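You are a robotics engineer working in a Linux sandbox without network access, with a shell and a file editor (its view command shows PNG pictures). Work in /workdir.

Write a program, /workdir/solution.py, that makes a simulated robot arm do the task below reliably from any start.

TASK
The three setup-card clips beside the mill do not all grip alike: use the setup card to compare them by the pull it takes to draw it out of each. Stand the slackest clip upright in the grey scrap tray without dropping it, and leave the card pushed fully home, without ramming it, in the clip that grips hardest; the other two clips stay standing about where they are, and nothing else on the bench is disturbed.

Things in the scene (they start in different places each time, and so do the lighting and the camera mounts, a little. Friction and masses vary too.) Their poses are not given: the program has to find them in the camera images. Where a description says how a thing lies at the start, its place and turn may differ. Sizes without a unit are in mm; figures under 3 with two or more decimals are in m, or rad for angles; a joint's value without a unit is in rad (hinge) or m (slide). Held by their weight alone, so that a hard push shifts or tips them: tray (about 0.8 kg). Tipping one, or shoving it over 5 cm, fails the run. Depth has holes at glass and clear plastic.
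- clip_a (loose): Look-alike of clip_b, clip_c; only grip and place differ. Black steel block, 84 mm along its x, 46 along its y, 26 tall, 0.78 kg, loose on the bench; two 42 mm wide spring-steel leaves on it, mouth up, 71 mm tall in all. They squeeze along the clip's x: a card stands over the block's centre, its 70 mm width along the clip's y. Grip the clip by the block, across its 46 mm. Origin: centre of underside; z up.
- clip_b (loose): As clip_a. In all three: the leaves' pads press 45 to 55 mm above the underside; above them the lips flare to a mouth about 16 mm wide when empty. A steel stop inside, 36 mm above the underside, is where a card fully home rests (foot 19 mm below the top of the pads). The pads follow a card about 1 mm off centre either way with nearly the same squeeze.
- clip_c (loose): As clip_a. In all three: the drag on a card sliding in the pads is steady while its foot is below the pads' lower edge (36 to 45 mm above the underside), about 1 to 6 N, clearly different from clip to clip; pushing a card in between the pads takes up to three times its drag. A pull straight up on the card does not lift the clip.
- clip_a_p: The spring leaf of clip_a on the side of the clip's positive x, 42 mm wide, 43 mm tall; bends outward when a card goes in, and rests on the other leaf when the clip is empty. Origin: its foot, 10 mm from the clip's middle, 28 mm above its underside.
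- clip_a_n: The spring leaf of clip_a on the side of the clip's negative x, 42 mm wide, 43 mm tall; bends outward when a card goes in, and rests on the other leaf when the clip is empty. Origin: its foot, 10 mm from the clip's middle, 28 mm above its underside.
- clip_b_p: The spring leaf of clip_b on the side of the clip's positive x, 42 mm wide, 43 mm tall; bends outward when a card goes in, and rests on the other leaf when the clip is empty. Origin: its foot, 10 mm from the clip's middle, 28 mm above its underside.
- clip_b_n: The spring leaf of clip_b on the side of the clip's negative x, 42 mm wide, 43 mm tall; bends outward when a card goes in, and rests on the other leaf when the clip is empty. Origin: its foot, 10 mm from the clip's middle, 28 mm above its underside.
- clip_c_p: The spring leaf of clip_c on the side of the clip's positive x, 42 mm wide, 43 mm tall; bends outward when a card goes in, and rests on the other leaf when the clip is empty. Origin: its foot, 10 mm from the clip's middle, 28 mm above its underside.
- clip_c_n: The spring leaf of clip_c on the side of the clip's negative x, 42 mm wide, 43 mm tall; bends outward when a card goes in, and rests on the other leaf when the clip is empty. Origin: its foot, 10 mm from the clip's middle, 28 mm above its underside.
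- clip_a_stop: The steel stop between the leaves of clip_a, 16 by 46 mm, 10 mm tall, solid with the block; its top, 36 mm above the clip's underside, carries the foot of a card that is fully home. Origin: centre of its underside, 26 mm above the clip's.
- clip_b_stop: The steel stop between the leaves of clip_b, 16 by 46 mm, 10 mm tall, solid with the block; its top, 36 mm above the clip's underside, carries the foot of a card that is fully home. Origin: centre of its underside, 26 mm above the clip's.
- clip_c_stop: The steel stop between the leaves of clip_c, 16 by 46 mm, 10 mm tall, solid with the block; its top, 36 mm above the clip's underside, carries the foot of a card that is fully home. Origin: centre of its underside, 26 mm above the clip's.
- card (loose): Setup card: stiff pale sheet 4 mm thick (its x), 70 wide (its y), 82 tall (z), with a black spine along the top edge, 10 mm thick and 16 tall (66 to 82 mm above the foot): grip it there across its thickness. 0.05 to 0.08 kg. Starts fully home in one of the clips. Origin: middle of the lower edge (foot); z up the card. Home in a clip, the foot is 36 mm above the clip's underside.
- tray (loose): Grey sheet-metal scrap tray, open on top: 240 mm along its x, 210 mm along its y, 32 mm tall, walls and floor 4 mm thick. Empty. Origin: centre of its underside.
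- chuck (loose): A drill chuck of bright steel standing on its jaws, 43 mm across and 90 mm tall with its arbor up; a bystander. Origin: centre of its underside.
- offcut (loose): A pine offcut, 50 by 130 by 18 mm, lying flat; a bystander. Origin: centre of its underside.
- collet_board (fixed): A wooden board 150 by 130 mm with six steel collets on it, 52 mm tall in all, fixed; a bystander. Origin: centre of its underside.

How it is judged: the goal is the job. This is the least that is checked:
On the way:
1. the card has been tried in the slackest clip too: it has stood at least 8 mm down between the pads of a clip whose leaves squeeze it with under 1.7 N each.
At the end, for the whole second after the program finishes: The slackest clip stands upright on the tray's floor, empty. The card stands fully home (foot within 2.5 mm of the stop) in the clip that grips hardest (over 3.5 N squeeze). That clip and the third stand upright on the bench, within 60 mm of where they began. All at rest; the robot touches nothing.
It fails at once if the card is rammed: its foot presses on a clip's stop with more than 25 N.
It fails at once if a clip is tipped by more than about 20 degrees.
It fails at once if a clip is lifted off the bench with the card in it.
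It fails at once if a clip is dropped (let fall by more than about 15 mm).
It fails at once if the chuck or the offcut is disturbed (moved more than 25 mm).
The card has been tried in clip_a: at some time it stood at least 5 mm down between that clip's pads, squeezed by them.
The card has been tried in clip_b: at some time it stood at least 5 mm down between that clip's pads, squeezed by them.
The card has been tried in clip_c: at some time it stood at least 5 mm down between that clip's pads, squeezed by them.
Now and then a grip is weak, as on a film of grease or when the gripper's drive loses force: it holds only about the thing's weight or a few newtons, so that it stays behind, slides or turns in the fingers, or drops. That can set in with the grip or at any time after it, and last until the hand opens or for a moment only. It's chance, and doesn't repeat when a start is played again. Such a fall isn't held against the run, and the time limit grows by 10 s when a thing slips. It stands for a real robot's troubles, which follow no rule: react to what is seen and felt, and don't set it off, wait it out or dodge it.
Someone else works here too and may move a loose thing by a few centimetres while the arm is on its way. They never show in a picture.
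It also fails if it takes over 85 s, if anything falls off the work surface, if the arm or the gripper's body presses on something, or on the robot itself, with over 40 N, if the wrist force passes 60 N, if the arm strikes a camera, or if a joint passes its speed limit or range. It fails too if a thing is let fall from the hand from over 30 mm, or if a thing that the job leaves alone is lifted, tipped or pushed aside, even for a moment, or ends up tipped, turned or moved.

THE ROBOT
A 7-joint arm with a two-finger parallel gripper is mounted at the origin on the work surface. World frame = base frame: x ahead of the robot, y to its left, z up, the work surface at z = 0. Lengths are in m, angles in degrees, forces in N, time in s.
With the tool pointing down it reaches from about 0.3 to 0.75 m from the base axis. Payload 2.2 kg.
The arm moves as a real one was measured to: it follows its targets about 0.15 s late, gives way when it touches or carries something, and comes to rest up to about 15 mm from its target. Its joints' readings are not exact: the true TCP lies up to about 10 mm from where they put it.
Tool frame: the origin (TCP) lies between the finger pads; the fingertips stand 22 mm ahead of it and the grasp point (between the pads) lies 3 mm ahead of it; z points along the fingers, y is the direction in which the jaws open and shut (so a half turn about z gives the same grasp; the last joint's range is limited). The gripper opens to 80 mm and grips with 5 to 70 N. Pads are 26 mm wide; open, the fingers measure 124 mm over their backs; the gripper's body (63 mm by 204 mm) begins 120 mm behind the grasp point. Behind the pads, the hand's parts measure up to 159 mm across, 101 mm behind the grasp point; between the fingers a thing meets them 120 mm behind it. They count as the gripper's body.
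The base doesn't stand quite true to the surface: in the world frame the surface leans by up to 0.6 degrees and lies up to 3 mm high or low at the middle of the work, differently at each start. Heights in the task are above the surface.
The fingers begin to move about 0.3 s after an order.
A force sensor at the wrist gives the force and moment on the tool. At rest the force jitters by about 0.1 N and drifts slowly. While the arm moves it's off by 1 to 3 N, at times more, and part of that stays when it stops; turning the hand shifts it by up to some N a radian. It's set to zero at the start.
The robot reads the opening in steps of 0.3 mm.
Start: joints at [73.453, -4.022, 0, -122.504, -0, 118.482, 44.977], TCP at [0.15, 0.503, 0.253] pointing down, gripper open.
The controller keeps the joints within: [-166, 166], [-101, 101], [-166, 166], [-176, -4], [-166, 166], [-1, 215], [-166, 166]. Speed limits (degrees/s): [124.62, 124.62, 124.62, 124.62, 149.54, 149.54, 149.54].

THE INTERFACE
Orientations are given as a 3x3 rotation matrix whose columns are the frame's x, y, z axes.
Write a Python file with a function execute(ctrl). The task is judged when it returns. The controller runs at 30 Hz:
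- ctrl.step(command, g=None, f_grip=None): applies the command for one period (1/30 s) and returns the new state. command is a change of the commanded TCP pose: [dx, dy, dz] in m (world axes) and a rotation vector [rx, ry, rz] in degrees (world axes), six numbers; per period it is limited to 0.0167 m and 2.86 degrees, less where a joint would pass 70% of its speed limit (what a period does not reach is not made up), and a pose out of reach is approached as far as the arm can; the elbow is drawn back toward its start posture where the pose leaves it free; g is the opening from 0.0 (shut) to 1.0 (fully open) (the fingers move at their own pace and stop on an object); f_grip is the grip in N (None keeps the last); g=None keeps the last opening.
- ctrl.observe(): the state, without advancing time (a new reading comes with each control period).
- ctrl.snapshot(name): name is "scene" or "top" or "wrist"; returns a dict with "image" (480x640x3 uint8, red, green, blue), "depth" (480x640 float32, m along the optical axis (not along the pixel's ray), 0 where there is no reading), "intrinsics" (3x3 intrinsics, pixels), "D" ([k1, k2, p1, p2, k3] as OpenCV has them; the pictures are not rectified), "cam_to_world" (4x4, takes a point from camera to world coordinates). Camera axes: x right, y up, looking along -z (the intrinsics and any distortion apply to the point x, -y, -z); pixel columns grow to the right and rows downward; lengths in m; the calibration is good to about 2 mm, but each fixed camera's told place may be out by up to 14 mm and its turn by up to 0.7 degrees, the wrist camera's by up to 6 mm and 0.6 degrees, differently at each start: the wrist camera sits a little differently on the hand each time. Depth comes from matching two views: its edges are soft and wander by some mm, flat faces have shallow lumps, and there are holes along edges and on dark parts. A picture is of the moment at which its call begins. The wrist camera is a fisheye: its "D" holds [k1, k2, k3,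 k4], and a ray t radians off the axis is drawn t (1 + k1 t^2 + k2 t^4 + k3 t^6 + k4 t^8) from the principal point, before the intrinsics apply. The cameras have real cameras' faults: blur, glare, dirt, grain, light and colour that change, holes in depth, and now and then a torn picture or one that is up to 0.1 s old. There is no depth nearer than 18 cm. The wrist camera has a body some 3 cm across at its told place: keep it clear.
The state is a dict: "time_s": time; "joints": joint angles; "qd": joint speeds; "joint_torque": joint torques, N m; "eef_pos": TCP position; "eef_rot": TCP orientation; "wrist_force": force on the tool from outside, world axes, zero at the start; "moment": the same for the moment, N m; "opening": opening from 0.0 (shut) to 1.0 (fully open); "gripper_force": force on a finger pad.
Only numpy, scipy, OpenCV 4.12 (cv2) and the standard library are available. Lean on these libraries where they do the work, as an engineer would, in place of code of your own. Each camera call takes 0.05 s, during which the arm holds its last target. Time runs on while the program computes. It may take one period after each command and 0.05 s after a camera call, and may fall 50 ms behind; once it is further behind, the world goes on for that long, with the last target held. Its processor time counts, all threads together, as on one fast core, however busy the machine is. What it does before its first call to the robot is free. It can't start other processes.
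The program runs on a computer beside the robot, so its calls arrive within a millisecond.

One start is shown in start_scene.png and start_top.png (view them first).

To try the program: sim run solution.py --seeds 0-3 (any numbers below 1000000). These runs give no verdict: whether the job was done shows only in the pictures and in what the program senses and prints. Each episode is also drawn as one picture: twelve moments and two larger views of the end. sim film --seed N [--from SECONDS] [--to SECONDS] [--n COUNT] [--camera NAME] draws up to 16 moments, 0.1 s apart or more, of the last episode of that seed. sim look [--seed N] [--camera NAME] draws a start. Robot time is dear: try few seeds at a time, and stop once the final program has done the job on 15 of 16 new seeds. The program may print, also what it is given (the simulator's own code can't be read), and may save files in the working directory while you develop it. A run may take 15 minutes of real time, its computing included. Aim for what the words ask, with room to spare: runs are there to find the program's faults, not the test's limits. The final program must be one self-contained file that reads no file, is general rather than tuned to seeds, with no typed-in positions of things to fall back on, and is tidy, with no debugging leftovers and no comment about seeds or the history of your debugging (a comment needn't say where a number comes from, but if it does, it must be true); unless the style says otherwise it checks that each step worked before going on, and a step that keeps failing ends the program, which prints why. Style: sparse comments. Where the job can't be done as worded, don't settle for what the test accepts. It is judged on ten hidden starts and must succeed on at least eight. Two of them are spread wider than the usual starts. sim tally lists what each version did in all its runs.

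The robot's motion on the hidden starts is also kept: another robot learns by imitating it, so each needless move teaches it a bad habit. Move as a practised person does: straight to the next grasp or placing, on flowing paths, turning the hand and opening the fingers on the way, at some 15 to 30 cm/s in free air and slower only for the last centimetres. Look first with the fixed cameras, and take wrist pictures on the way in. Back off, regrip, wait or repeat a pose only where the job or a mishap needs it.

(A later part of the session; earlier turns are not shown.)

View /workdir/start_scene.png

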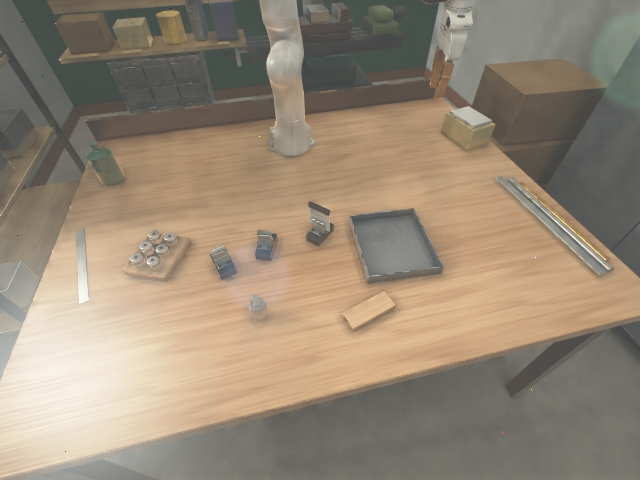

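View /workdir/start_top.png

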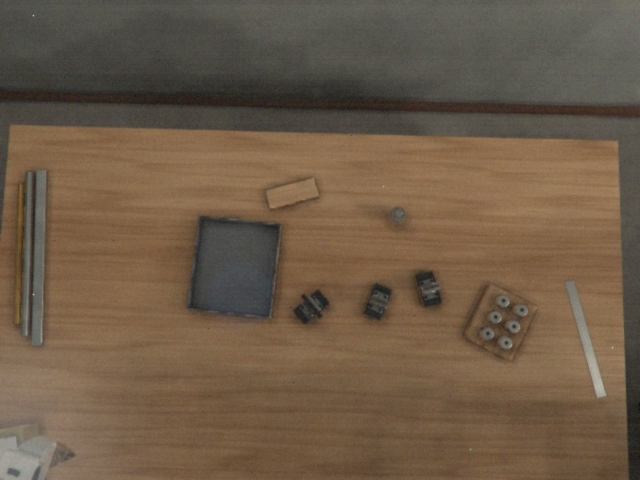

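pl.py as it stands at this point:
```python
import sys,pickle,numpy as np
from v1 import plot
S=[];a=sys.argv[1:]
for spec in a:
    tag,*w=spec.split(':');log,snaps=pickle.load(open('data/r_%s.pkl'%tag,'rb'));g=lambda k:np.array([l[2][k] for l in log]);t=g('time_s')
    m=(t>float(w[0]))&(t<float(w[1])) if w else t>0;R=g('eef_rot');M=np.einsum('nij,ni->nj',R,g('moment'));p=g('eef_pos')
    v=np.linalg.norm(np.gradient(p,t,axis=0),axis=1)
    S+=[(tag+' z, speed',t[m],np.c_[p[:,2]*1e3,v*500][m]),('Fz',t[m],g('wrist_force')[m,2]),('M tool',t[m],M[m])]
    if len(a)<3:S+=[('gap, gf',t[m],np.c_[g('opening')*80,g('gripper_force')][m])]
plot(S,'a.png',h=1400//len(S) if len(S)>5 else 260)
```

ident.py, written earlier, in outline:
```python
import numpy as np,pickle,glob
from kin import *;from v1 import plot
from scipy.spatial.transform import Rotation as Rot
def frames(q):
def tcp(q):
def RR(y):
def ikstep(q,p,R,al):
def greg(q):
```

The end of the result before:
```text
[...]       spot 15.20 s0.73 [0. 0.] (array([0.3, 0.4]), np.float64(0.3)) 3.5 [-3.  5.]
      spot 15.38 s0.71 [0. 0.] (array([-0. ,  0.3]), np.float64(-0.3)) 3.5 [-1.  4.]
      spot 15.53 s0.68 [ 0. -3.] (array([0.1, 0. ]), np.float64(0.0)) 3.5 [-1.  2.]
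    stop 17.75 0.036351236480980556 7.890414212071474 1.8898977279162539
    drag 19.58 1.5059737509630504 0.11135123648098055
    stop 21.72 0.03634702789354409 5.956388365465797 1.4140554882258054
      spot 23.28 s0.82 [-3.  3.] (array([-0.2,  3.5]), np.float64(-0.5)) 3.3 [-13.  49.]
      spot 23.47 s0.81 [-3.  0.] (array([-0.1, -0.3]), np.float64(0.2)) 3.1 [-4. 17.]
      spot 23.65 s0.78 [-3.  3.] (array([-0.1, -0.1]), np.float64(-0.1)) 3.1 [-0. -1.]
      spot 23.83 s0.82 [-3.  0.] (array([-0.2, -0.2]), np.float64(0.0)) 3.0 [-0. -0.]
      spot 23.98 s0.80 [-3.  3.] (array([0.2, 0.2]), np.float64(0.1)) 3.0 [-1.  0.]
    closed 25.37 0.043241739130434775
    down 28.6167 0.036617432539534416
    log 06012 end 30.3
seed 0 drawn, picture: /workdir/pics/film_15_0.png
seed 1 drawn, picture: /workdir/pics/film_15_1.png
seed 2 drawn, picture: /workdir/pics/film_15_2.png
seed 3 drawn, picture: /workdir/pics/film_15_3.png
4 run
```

```bash
cd /workdir; python3 pl.py 69241:4:25 81587:4:25 06012:4:25; cp a.png b.png; python3 pl.py 49868:2:14
```

View /workdir/b.png

View /workdir/a.png

View /workdir/pics/film_15_2.png

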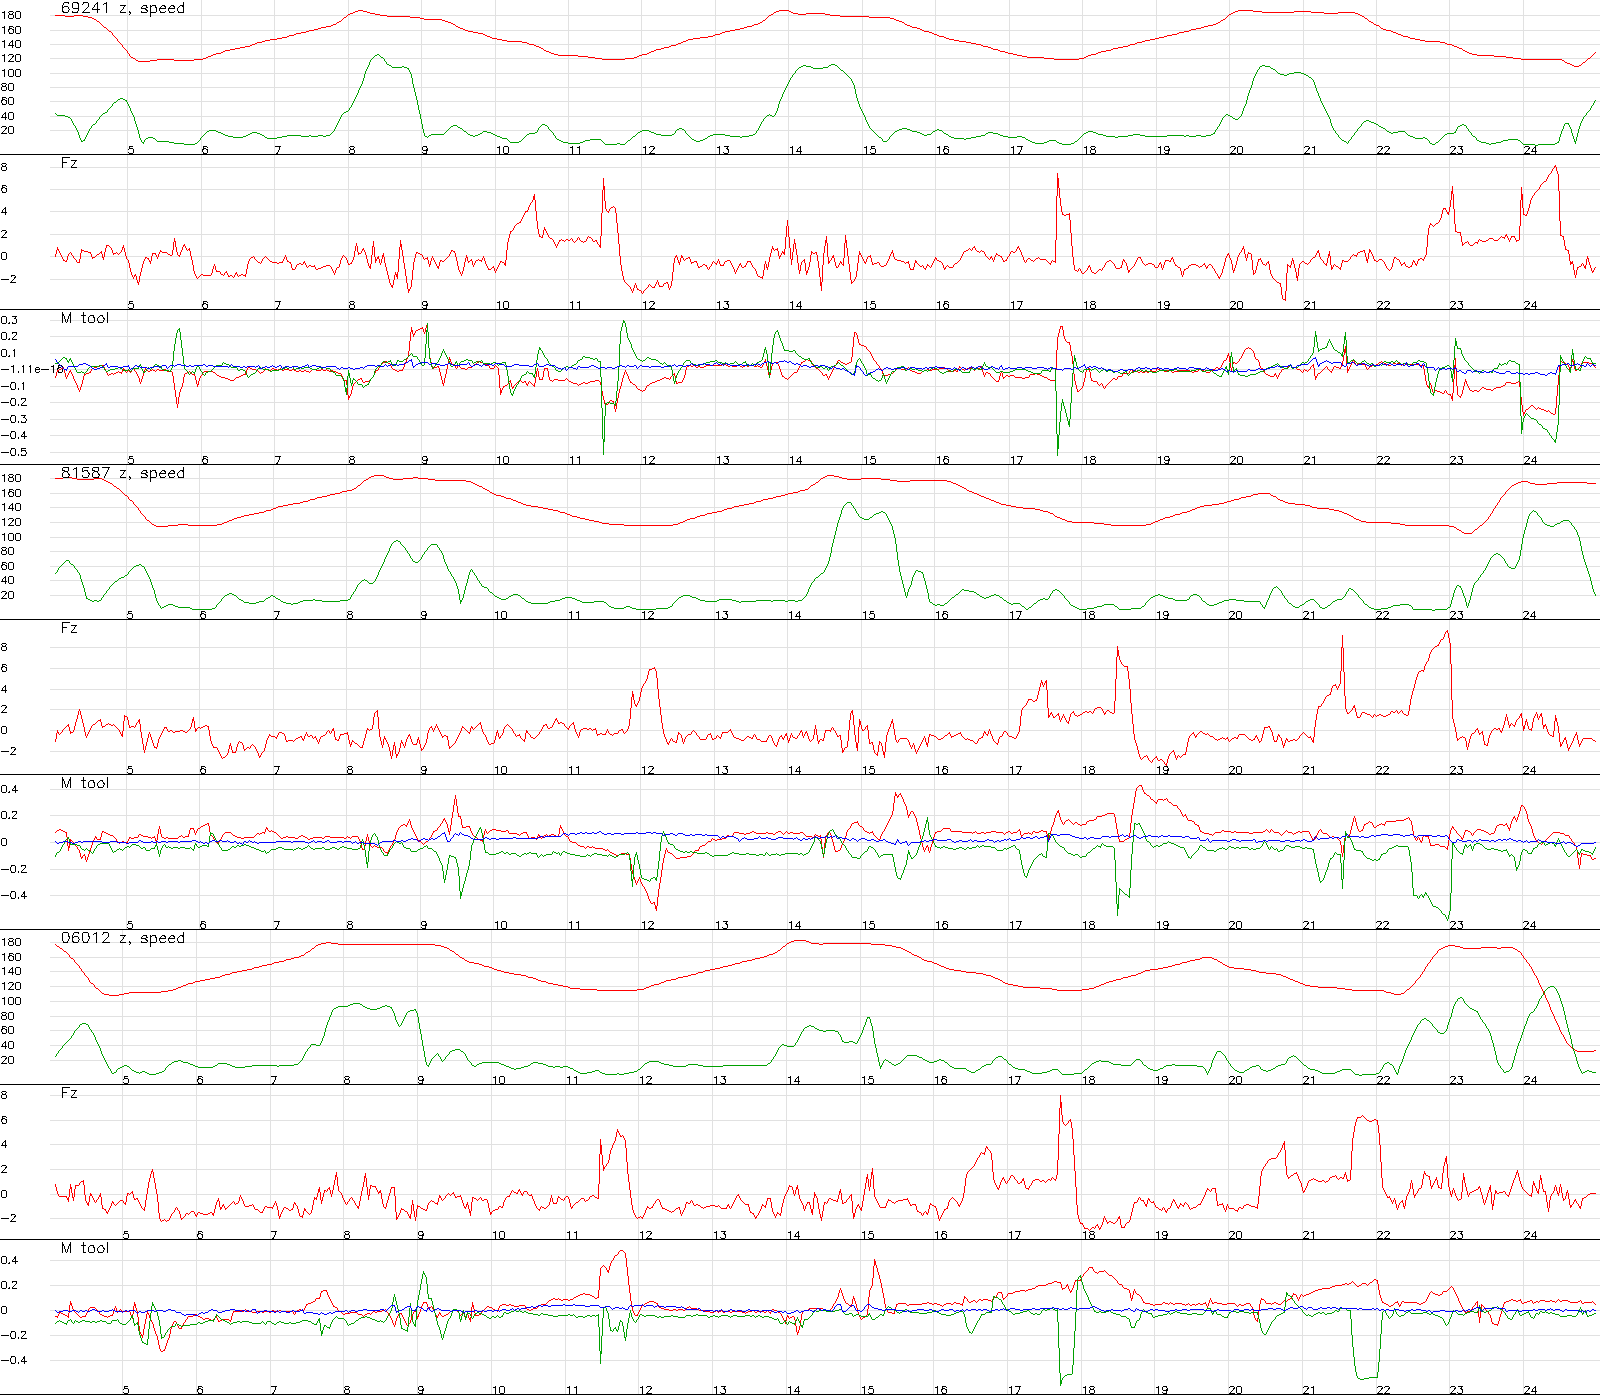

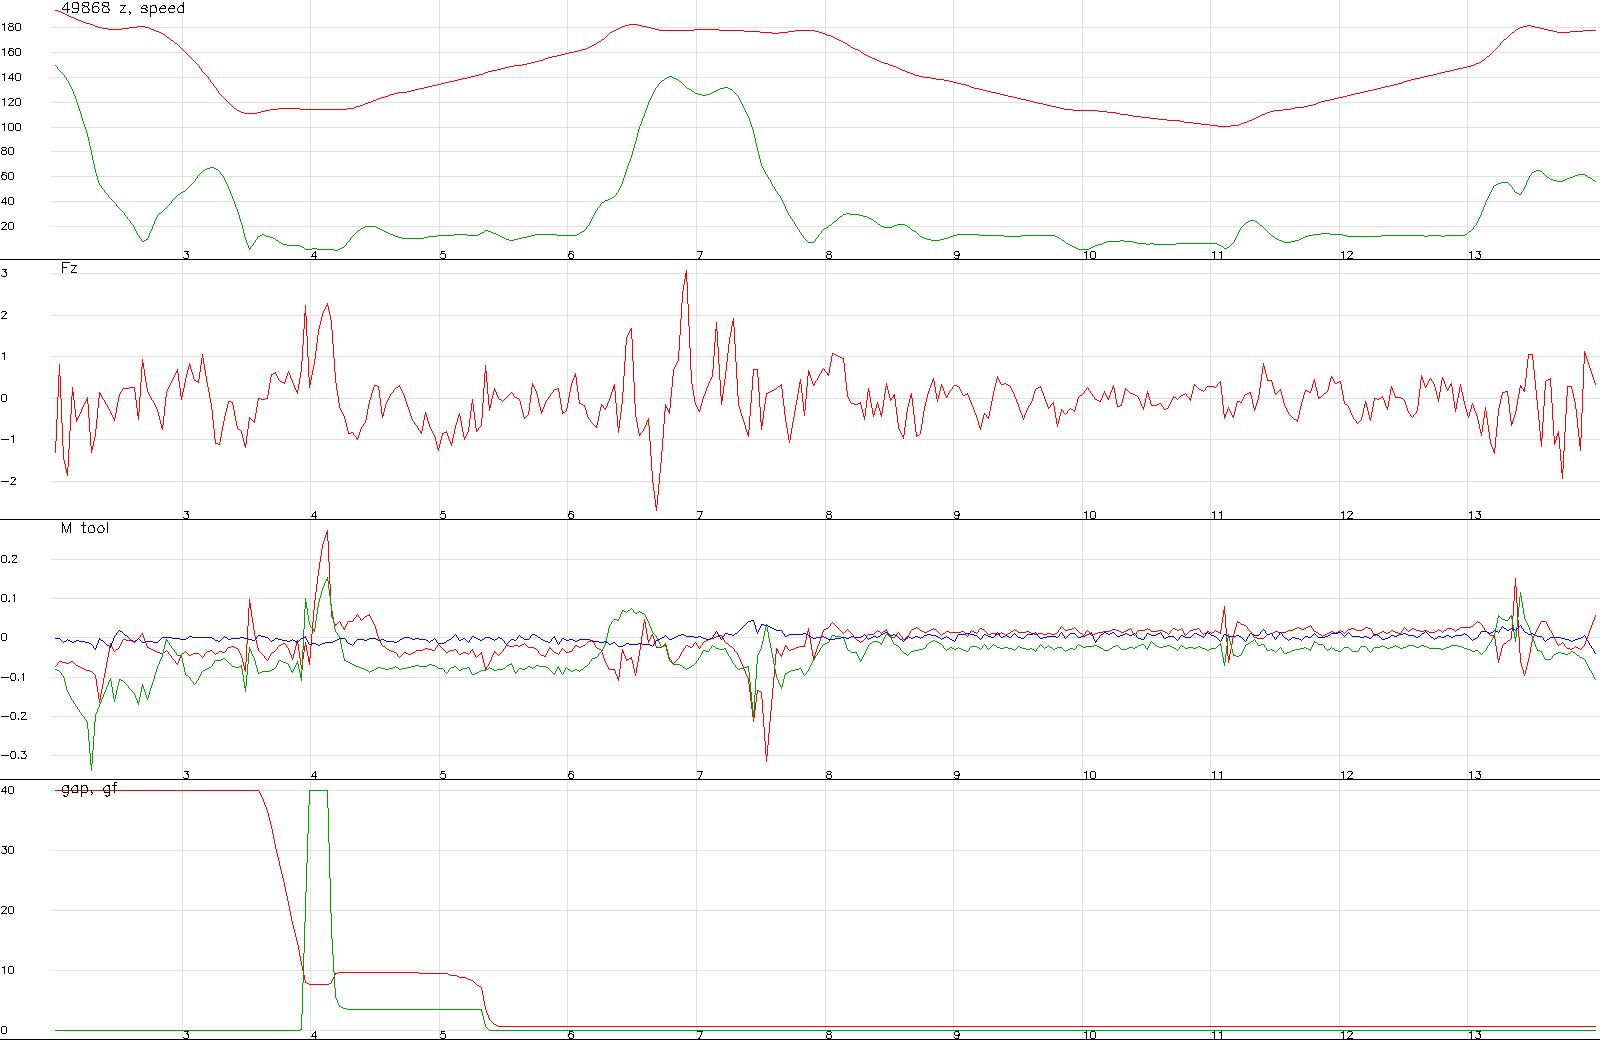

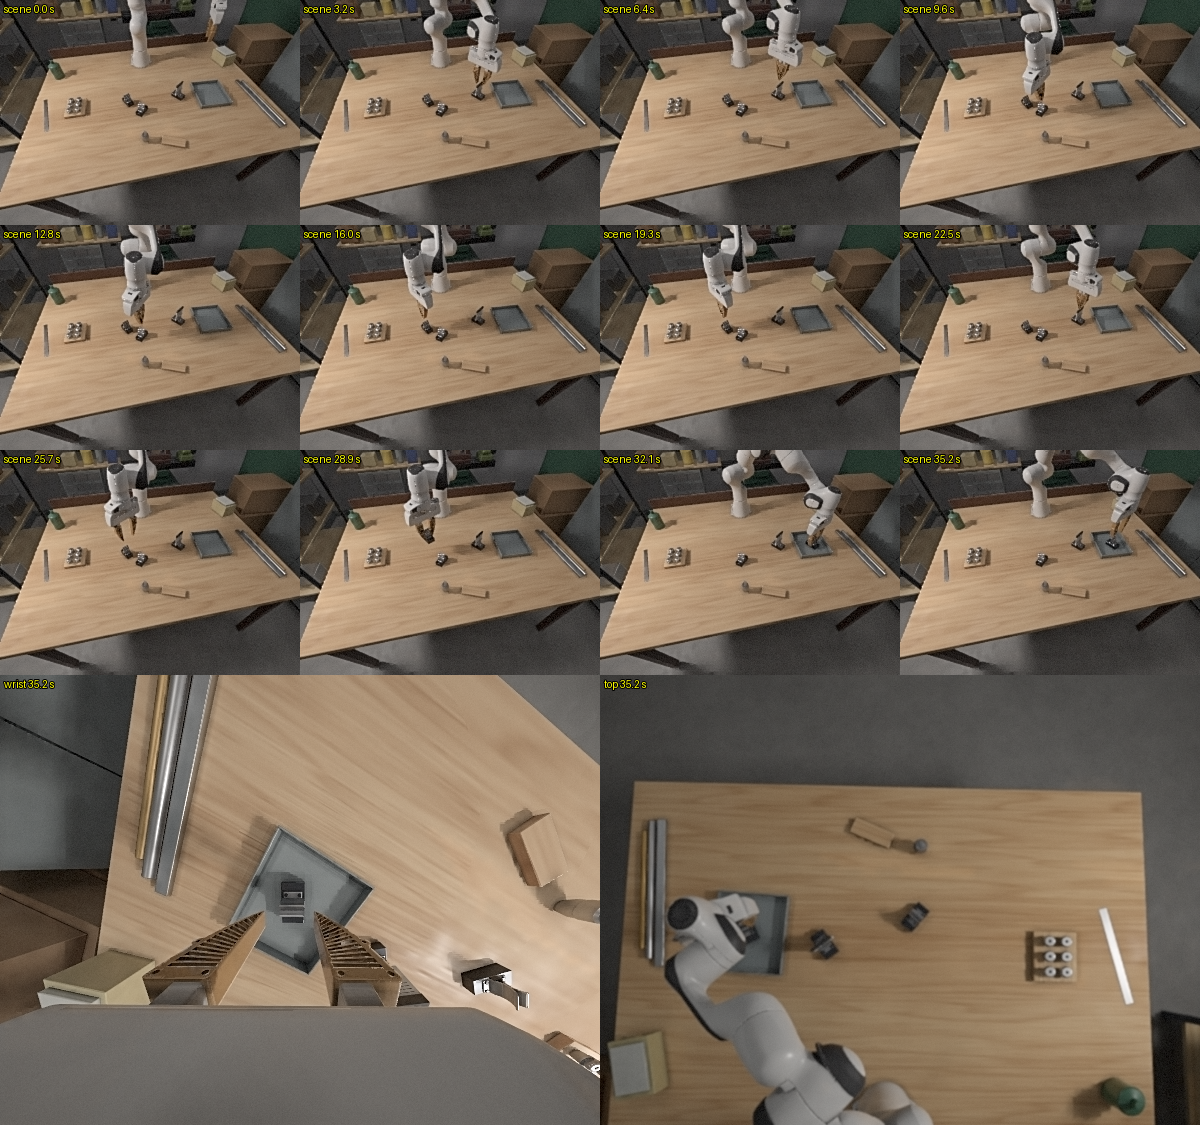

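```bash
cd /workdir; cat > n1.py <<'E'
from ident import *
import sys
def load(tag):
    log,snaps=pickle.load(open('data/r_%s.pkl'%tag,'rb'));return log,snaps,lambda k:np.array([l[2][k] for l in log])
if __name__=='__main__':
  log,snaps=pickle.load(open(sorted(glob.glob('data/p1*'))[-1],'rb'))
  t=np.array([l[2]['time_s'] for l in log]);g=lambda k:np.array([l[2][k] for l in log])
  # gravity fit over all runs, friction by sign
  A=[];b=[]
  tags=['69241','81587','06012','49868']
  for tag in tags:
    log,snaps,g=load(tag);t=g('time_s');Q=g('joints');QD=g('qd');T=g('joint_torque');QDD=np.gradient(QD,t,axis=0)
    for i in range(0,len(t)):
        if t[i]>24: break
        m=np.abs(QD[i])>1
        A.append(np.c_[greg(Q[i]),np.diag(np.sign(QD[i])),np.diag(QD[i]),np.diag(QDD[i])][m]);b.append(T[i][m])
  A=np.vstack(A);b=np.hstack(b);x=np.linalg.lstsq(A,b,rcond=1e-5)[0];print((A@x-b).std(),x[28:])
  S=[]
  for tag in tags:
    log,snaps,g=load(tag);t=g('time_s');Q=g('joints');QD=g('qd');T=g('joint_torque');P=g('eef_pos');F=g('wrist_force')
    W=[]
    for i in range(len(t)):
        u=np.linalg.pinv(jac(Q[i],P[i]))[:,2];W.append(-u@(T[i]-greg(Q[i])@x[:28]-x[28:35]*np.tanh(QD[i]/.3)))
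    m=(t>4)&(t<21);S+=[(tag,t[m],np.clip(np.c_[F[m,2],np.array(W)[m]],-4,4)),('z qd',t[m],np.c_[P[m,2]*100-10,np.clip(np.linalg.norm(QD[m],axis=1),0,15)])]
  plot(S,'a.png',h=190)
  log,snaps,g=load('49868');t=g('time_s');F=g('wrist_force');QD=g('qd')
  for a,b_ in ((5.5,6.1),(8.8,9.8),(10,11),(11.6,12.9),(15.5,16.5),(16.8,17.7),(18.3,19.6)):
    m=(t>a)&(t<b_);f=F[m]-F[m].mean(0);print(a,np.linalg.norm(QD[m],axis=1).mean().round(1),F[m].mean(0),f.std(0),[((f[k:]*f[:-k]).mean()/f.var()).round(2) for k in (1,2,3,4,6)])
E
python3 n1.py
```

View /workdir/a.png

```text
0.4428711201271894 [ 1.083  1.848  0.775  0.973  0.889  0.815  0.367  0.012 -0.014  0.014 -0.007 -0.012 -0.004  0.001  0.028  0.022  0.023  0.011  0.     0.     0.001]
5.5 6.4 [-0.16   0.279  0.001] [0.406 0.394 0.289] [np.float64(0.38), np.float64(-0.07), np.float64(-0.09), np.float64(0.07), np.float64(-0.18)]
8.8 6.5 [ 0.042 -0.44   0.017] [0.317 0.322 0.311] [np.float64(0.31), np.float64(0.34), np.float64(0.08), np.float64(-0.15), np.float64(-0.23)]
10 4.0 [-0.075 -0.295  0.037] [0.195 0.217 0.177] [np.float64(0.42), np.float64(0.19), np.float64(0.07), np.float64(-0.02), np.float64(-0.13)]
11.6 4.4 [ 0.041 -0.254 -0.003] [0.259 0.371 0.336] [np.float64(0.48), np.float64(0.26), np.float64(0.0), np.float64(-0.15), np.float64(-0.12)]
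15.5 4.9 [0.095 0.297 0.23 ] [0.347 0.31  0.291] [np.float64(0.47), np.float64(0.12), np.float64(-0.03), np.float64(-0.12), np.float64(-0.15)]
16.8 2.6 [0.064 0.287 0.091] [0.235 0.296 0.318] [np.float64(0.54), np.float64(0.1), np.float64(-0.12), np.float64(-0.16), np.float64(-0.15)]
18.3 4.5 [ 0.184  0.379 -0.238] [0.26  0.366 0.358] [np.float64(0.37), np.float64(0.21), np.float64(-0.03), np.float64(-0.08), np.float64(0.0)]
```

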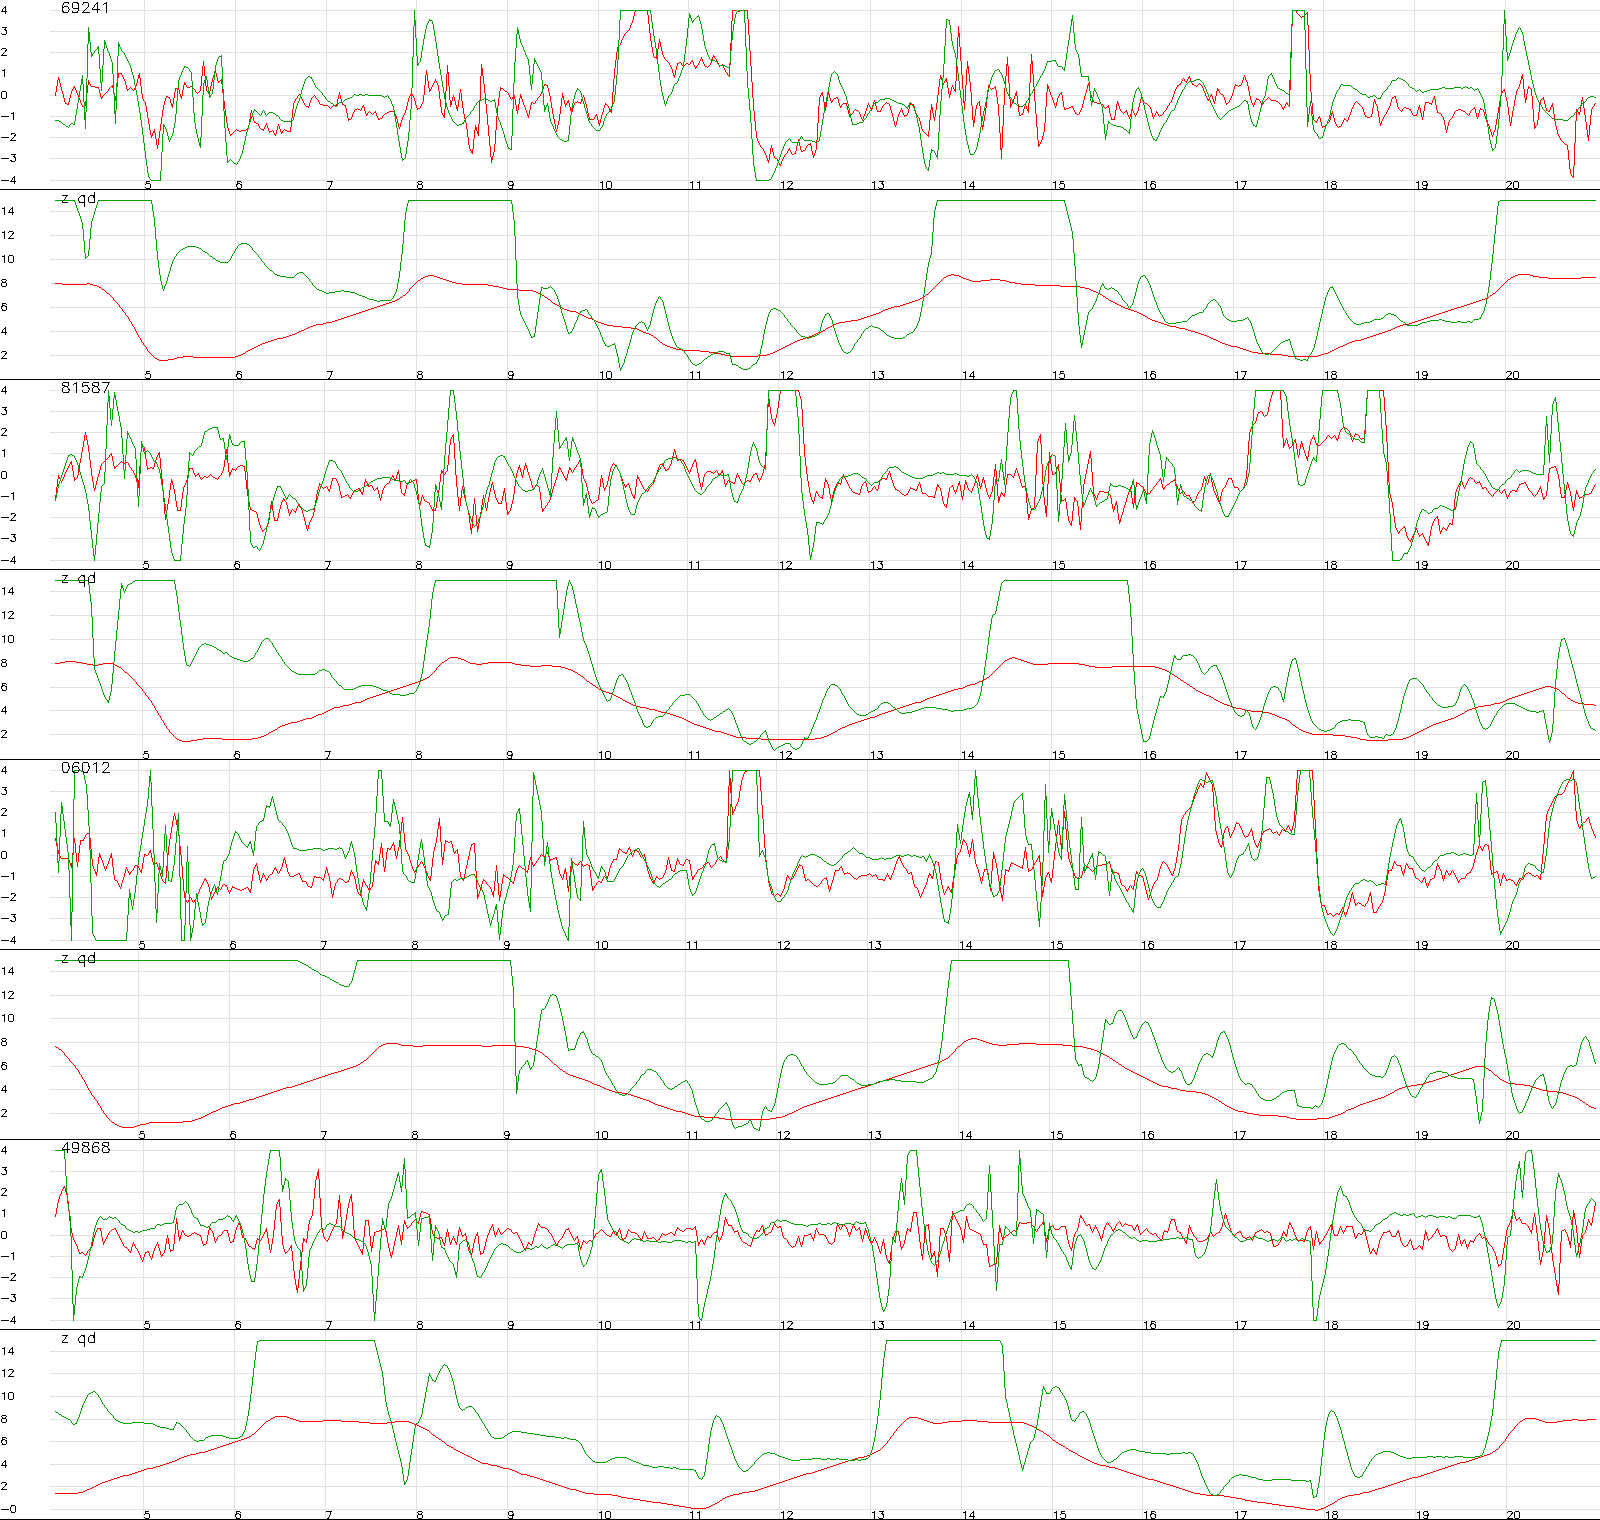

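```bash
cd /workdir; cat p_head.py p_arm.py > probe3.py; cat >> probe3.py <<'E'
import pickle,time
def execute(ctrl):
    a=Arm(ctrl);a.move([.45,.15],.25);a.finish();a.wait(1);L=[]
    for rep in range(3):
      for v in (0,.003,.006,.012,.025):
        for sg in (1,-1):
            a.feed_wanted=np.array([0,0,v*sg,0]);a.wait(.4);n=len(a.forces);a.wait(2.1);L.append((v,np.array(a.forces[n:])))
    pickle.dump(L,open('/workdir/data/p3_%d.pkl'%(time.time()*1000%1e9),'wb'))
E
sim run probe3.py --seeds 4-5; python3 - <<'E'
import pickle,glob,numpy as np
np.set_printoptions(precision=2,suppress=True,linewidth=170)
for f in glob.glob('data/p3*'):
    L=pickle.load(open(f,'rb'));print(np.array([F[:,2].mean() for v,F in L]))
    for v in (0,.003,.006,.012,.025):
        X=np.array([F[:62] for u,F in L if u==v]);X=X-X.mean(1,keepdims=True)
        print(v,X.std((0,1)),np.array([(X[:,k:]*X[:,:-k]).mean()/X.var() for k in (1,2,3,5,8,12)]),'half diff rms',np.sqrt(((X[:,:31].mean(1)-X[:,31:].mean(1))**2).mean()).round(3))
E
```

```text
seed 4: ran (79.67 s)
  peaks (forces smoothed over 0.04 s; joint_speed as a share of its limit): {'wrist_N': 1.27, 'joint_speed': 0.24}
seed 5: ran (79.67 s)
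  peaks (forces smoothed over 0.04 s; joint_speed as a share of its limit): {'wrist_N': 1.27, 'joint_speed': 0.24}
seed 4 drawn, picture: /workdir/pics/film_17_4.png
seed 5 drawn, picture: /workdir/pics/film_17_5.png
2 run
[ 0.1   0.11  0.04  0.08  0.    0.14  0.06  0.13 -0.18  0.1  -0.06 -0.17 -0.08 -0.07 -0.13  0.08 -0.15  0.09 -0.16  0.14 -0.   -0.02  0.02  0.06 -0.08  0.01 -0.06  0.15
 -0.07  0.13]
0 [0.12 0.13 0.14] [ 0.31  0.17  0.11 -0.01 -0.02 -0.01] half diff rms 0.047
0.003 [0.16 0.16 0.17] [ 0.44  0.29  0.16  0.07 -0.01 -0.03] half diff rms 0.094
0.006 [0.2  0.19 0.2 ] [ 0.39  0.22  0.12  0.02 -0.07 -0.01] half diff rms 0.086
0.012 [0.25 0.23 0.23] [ 0.4   0.16  0.08  0.06 -0.04 -0.08] half diff rms 0.102
0.025 [0.32 0.33 0.36] [ 0.46  0.21  0.12 -0.03 -0.11 -0.05] half diff rms 0.18
[-0.02 -0.01  0.05  0.06 -0.06  0.09 -0.05  0.17 -0.1   0.14  0.05  0.   -0.03  0.1   0.11  0.1   0.03  0.07  0.02  0.04  0.07  0.08  0.07  0.14  0.07  0.1   0.06  0.17
 -0.2   0.07]
0 [0.14 0.13 0.14] [ 0.22  0.12  0.08 -0.01 -0.01  0.01] half diff rms 0.066
0.003 [0.14 0.15 0.16] [0.29 0.19 0.16 0.06 0.   0.02] half diff rms 0.081
0.006 [0.2  0.18 0.21] [ 0.46  0.24  0.13  0.01 -0.02 -0.06] half diff rms 0.099
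0.012 [0.24 0.24 0.24] [ 0.46  0.26  0.14  0.02 -0.03 -0.05] half diff rms 0.132
0.025 [0.33 0.31 0.34] [ 0.44  0.19  0.08 -0.04 -0.03  0.06] half diff rms 0.172
```

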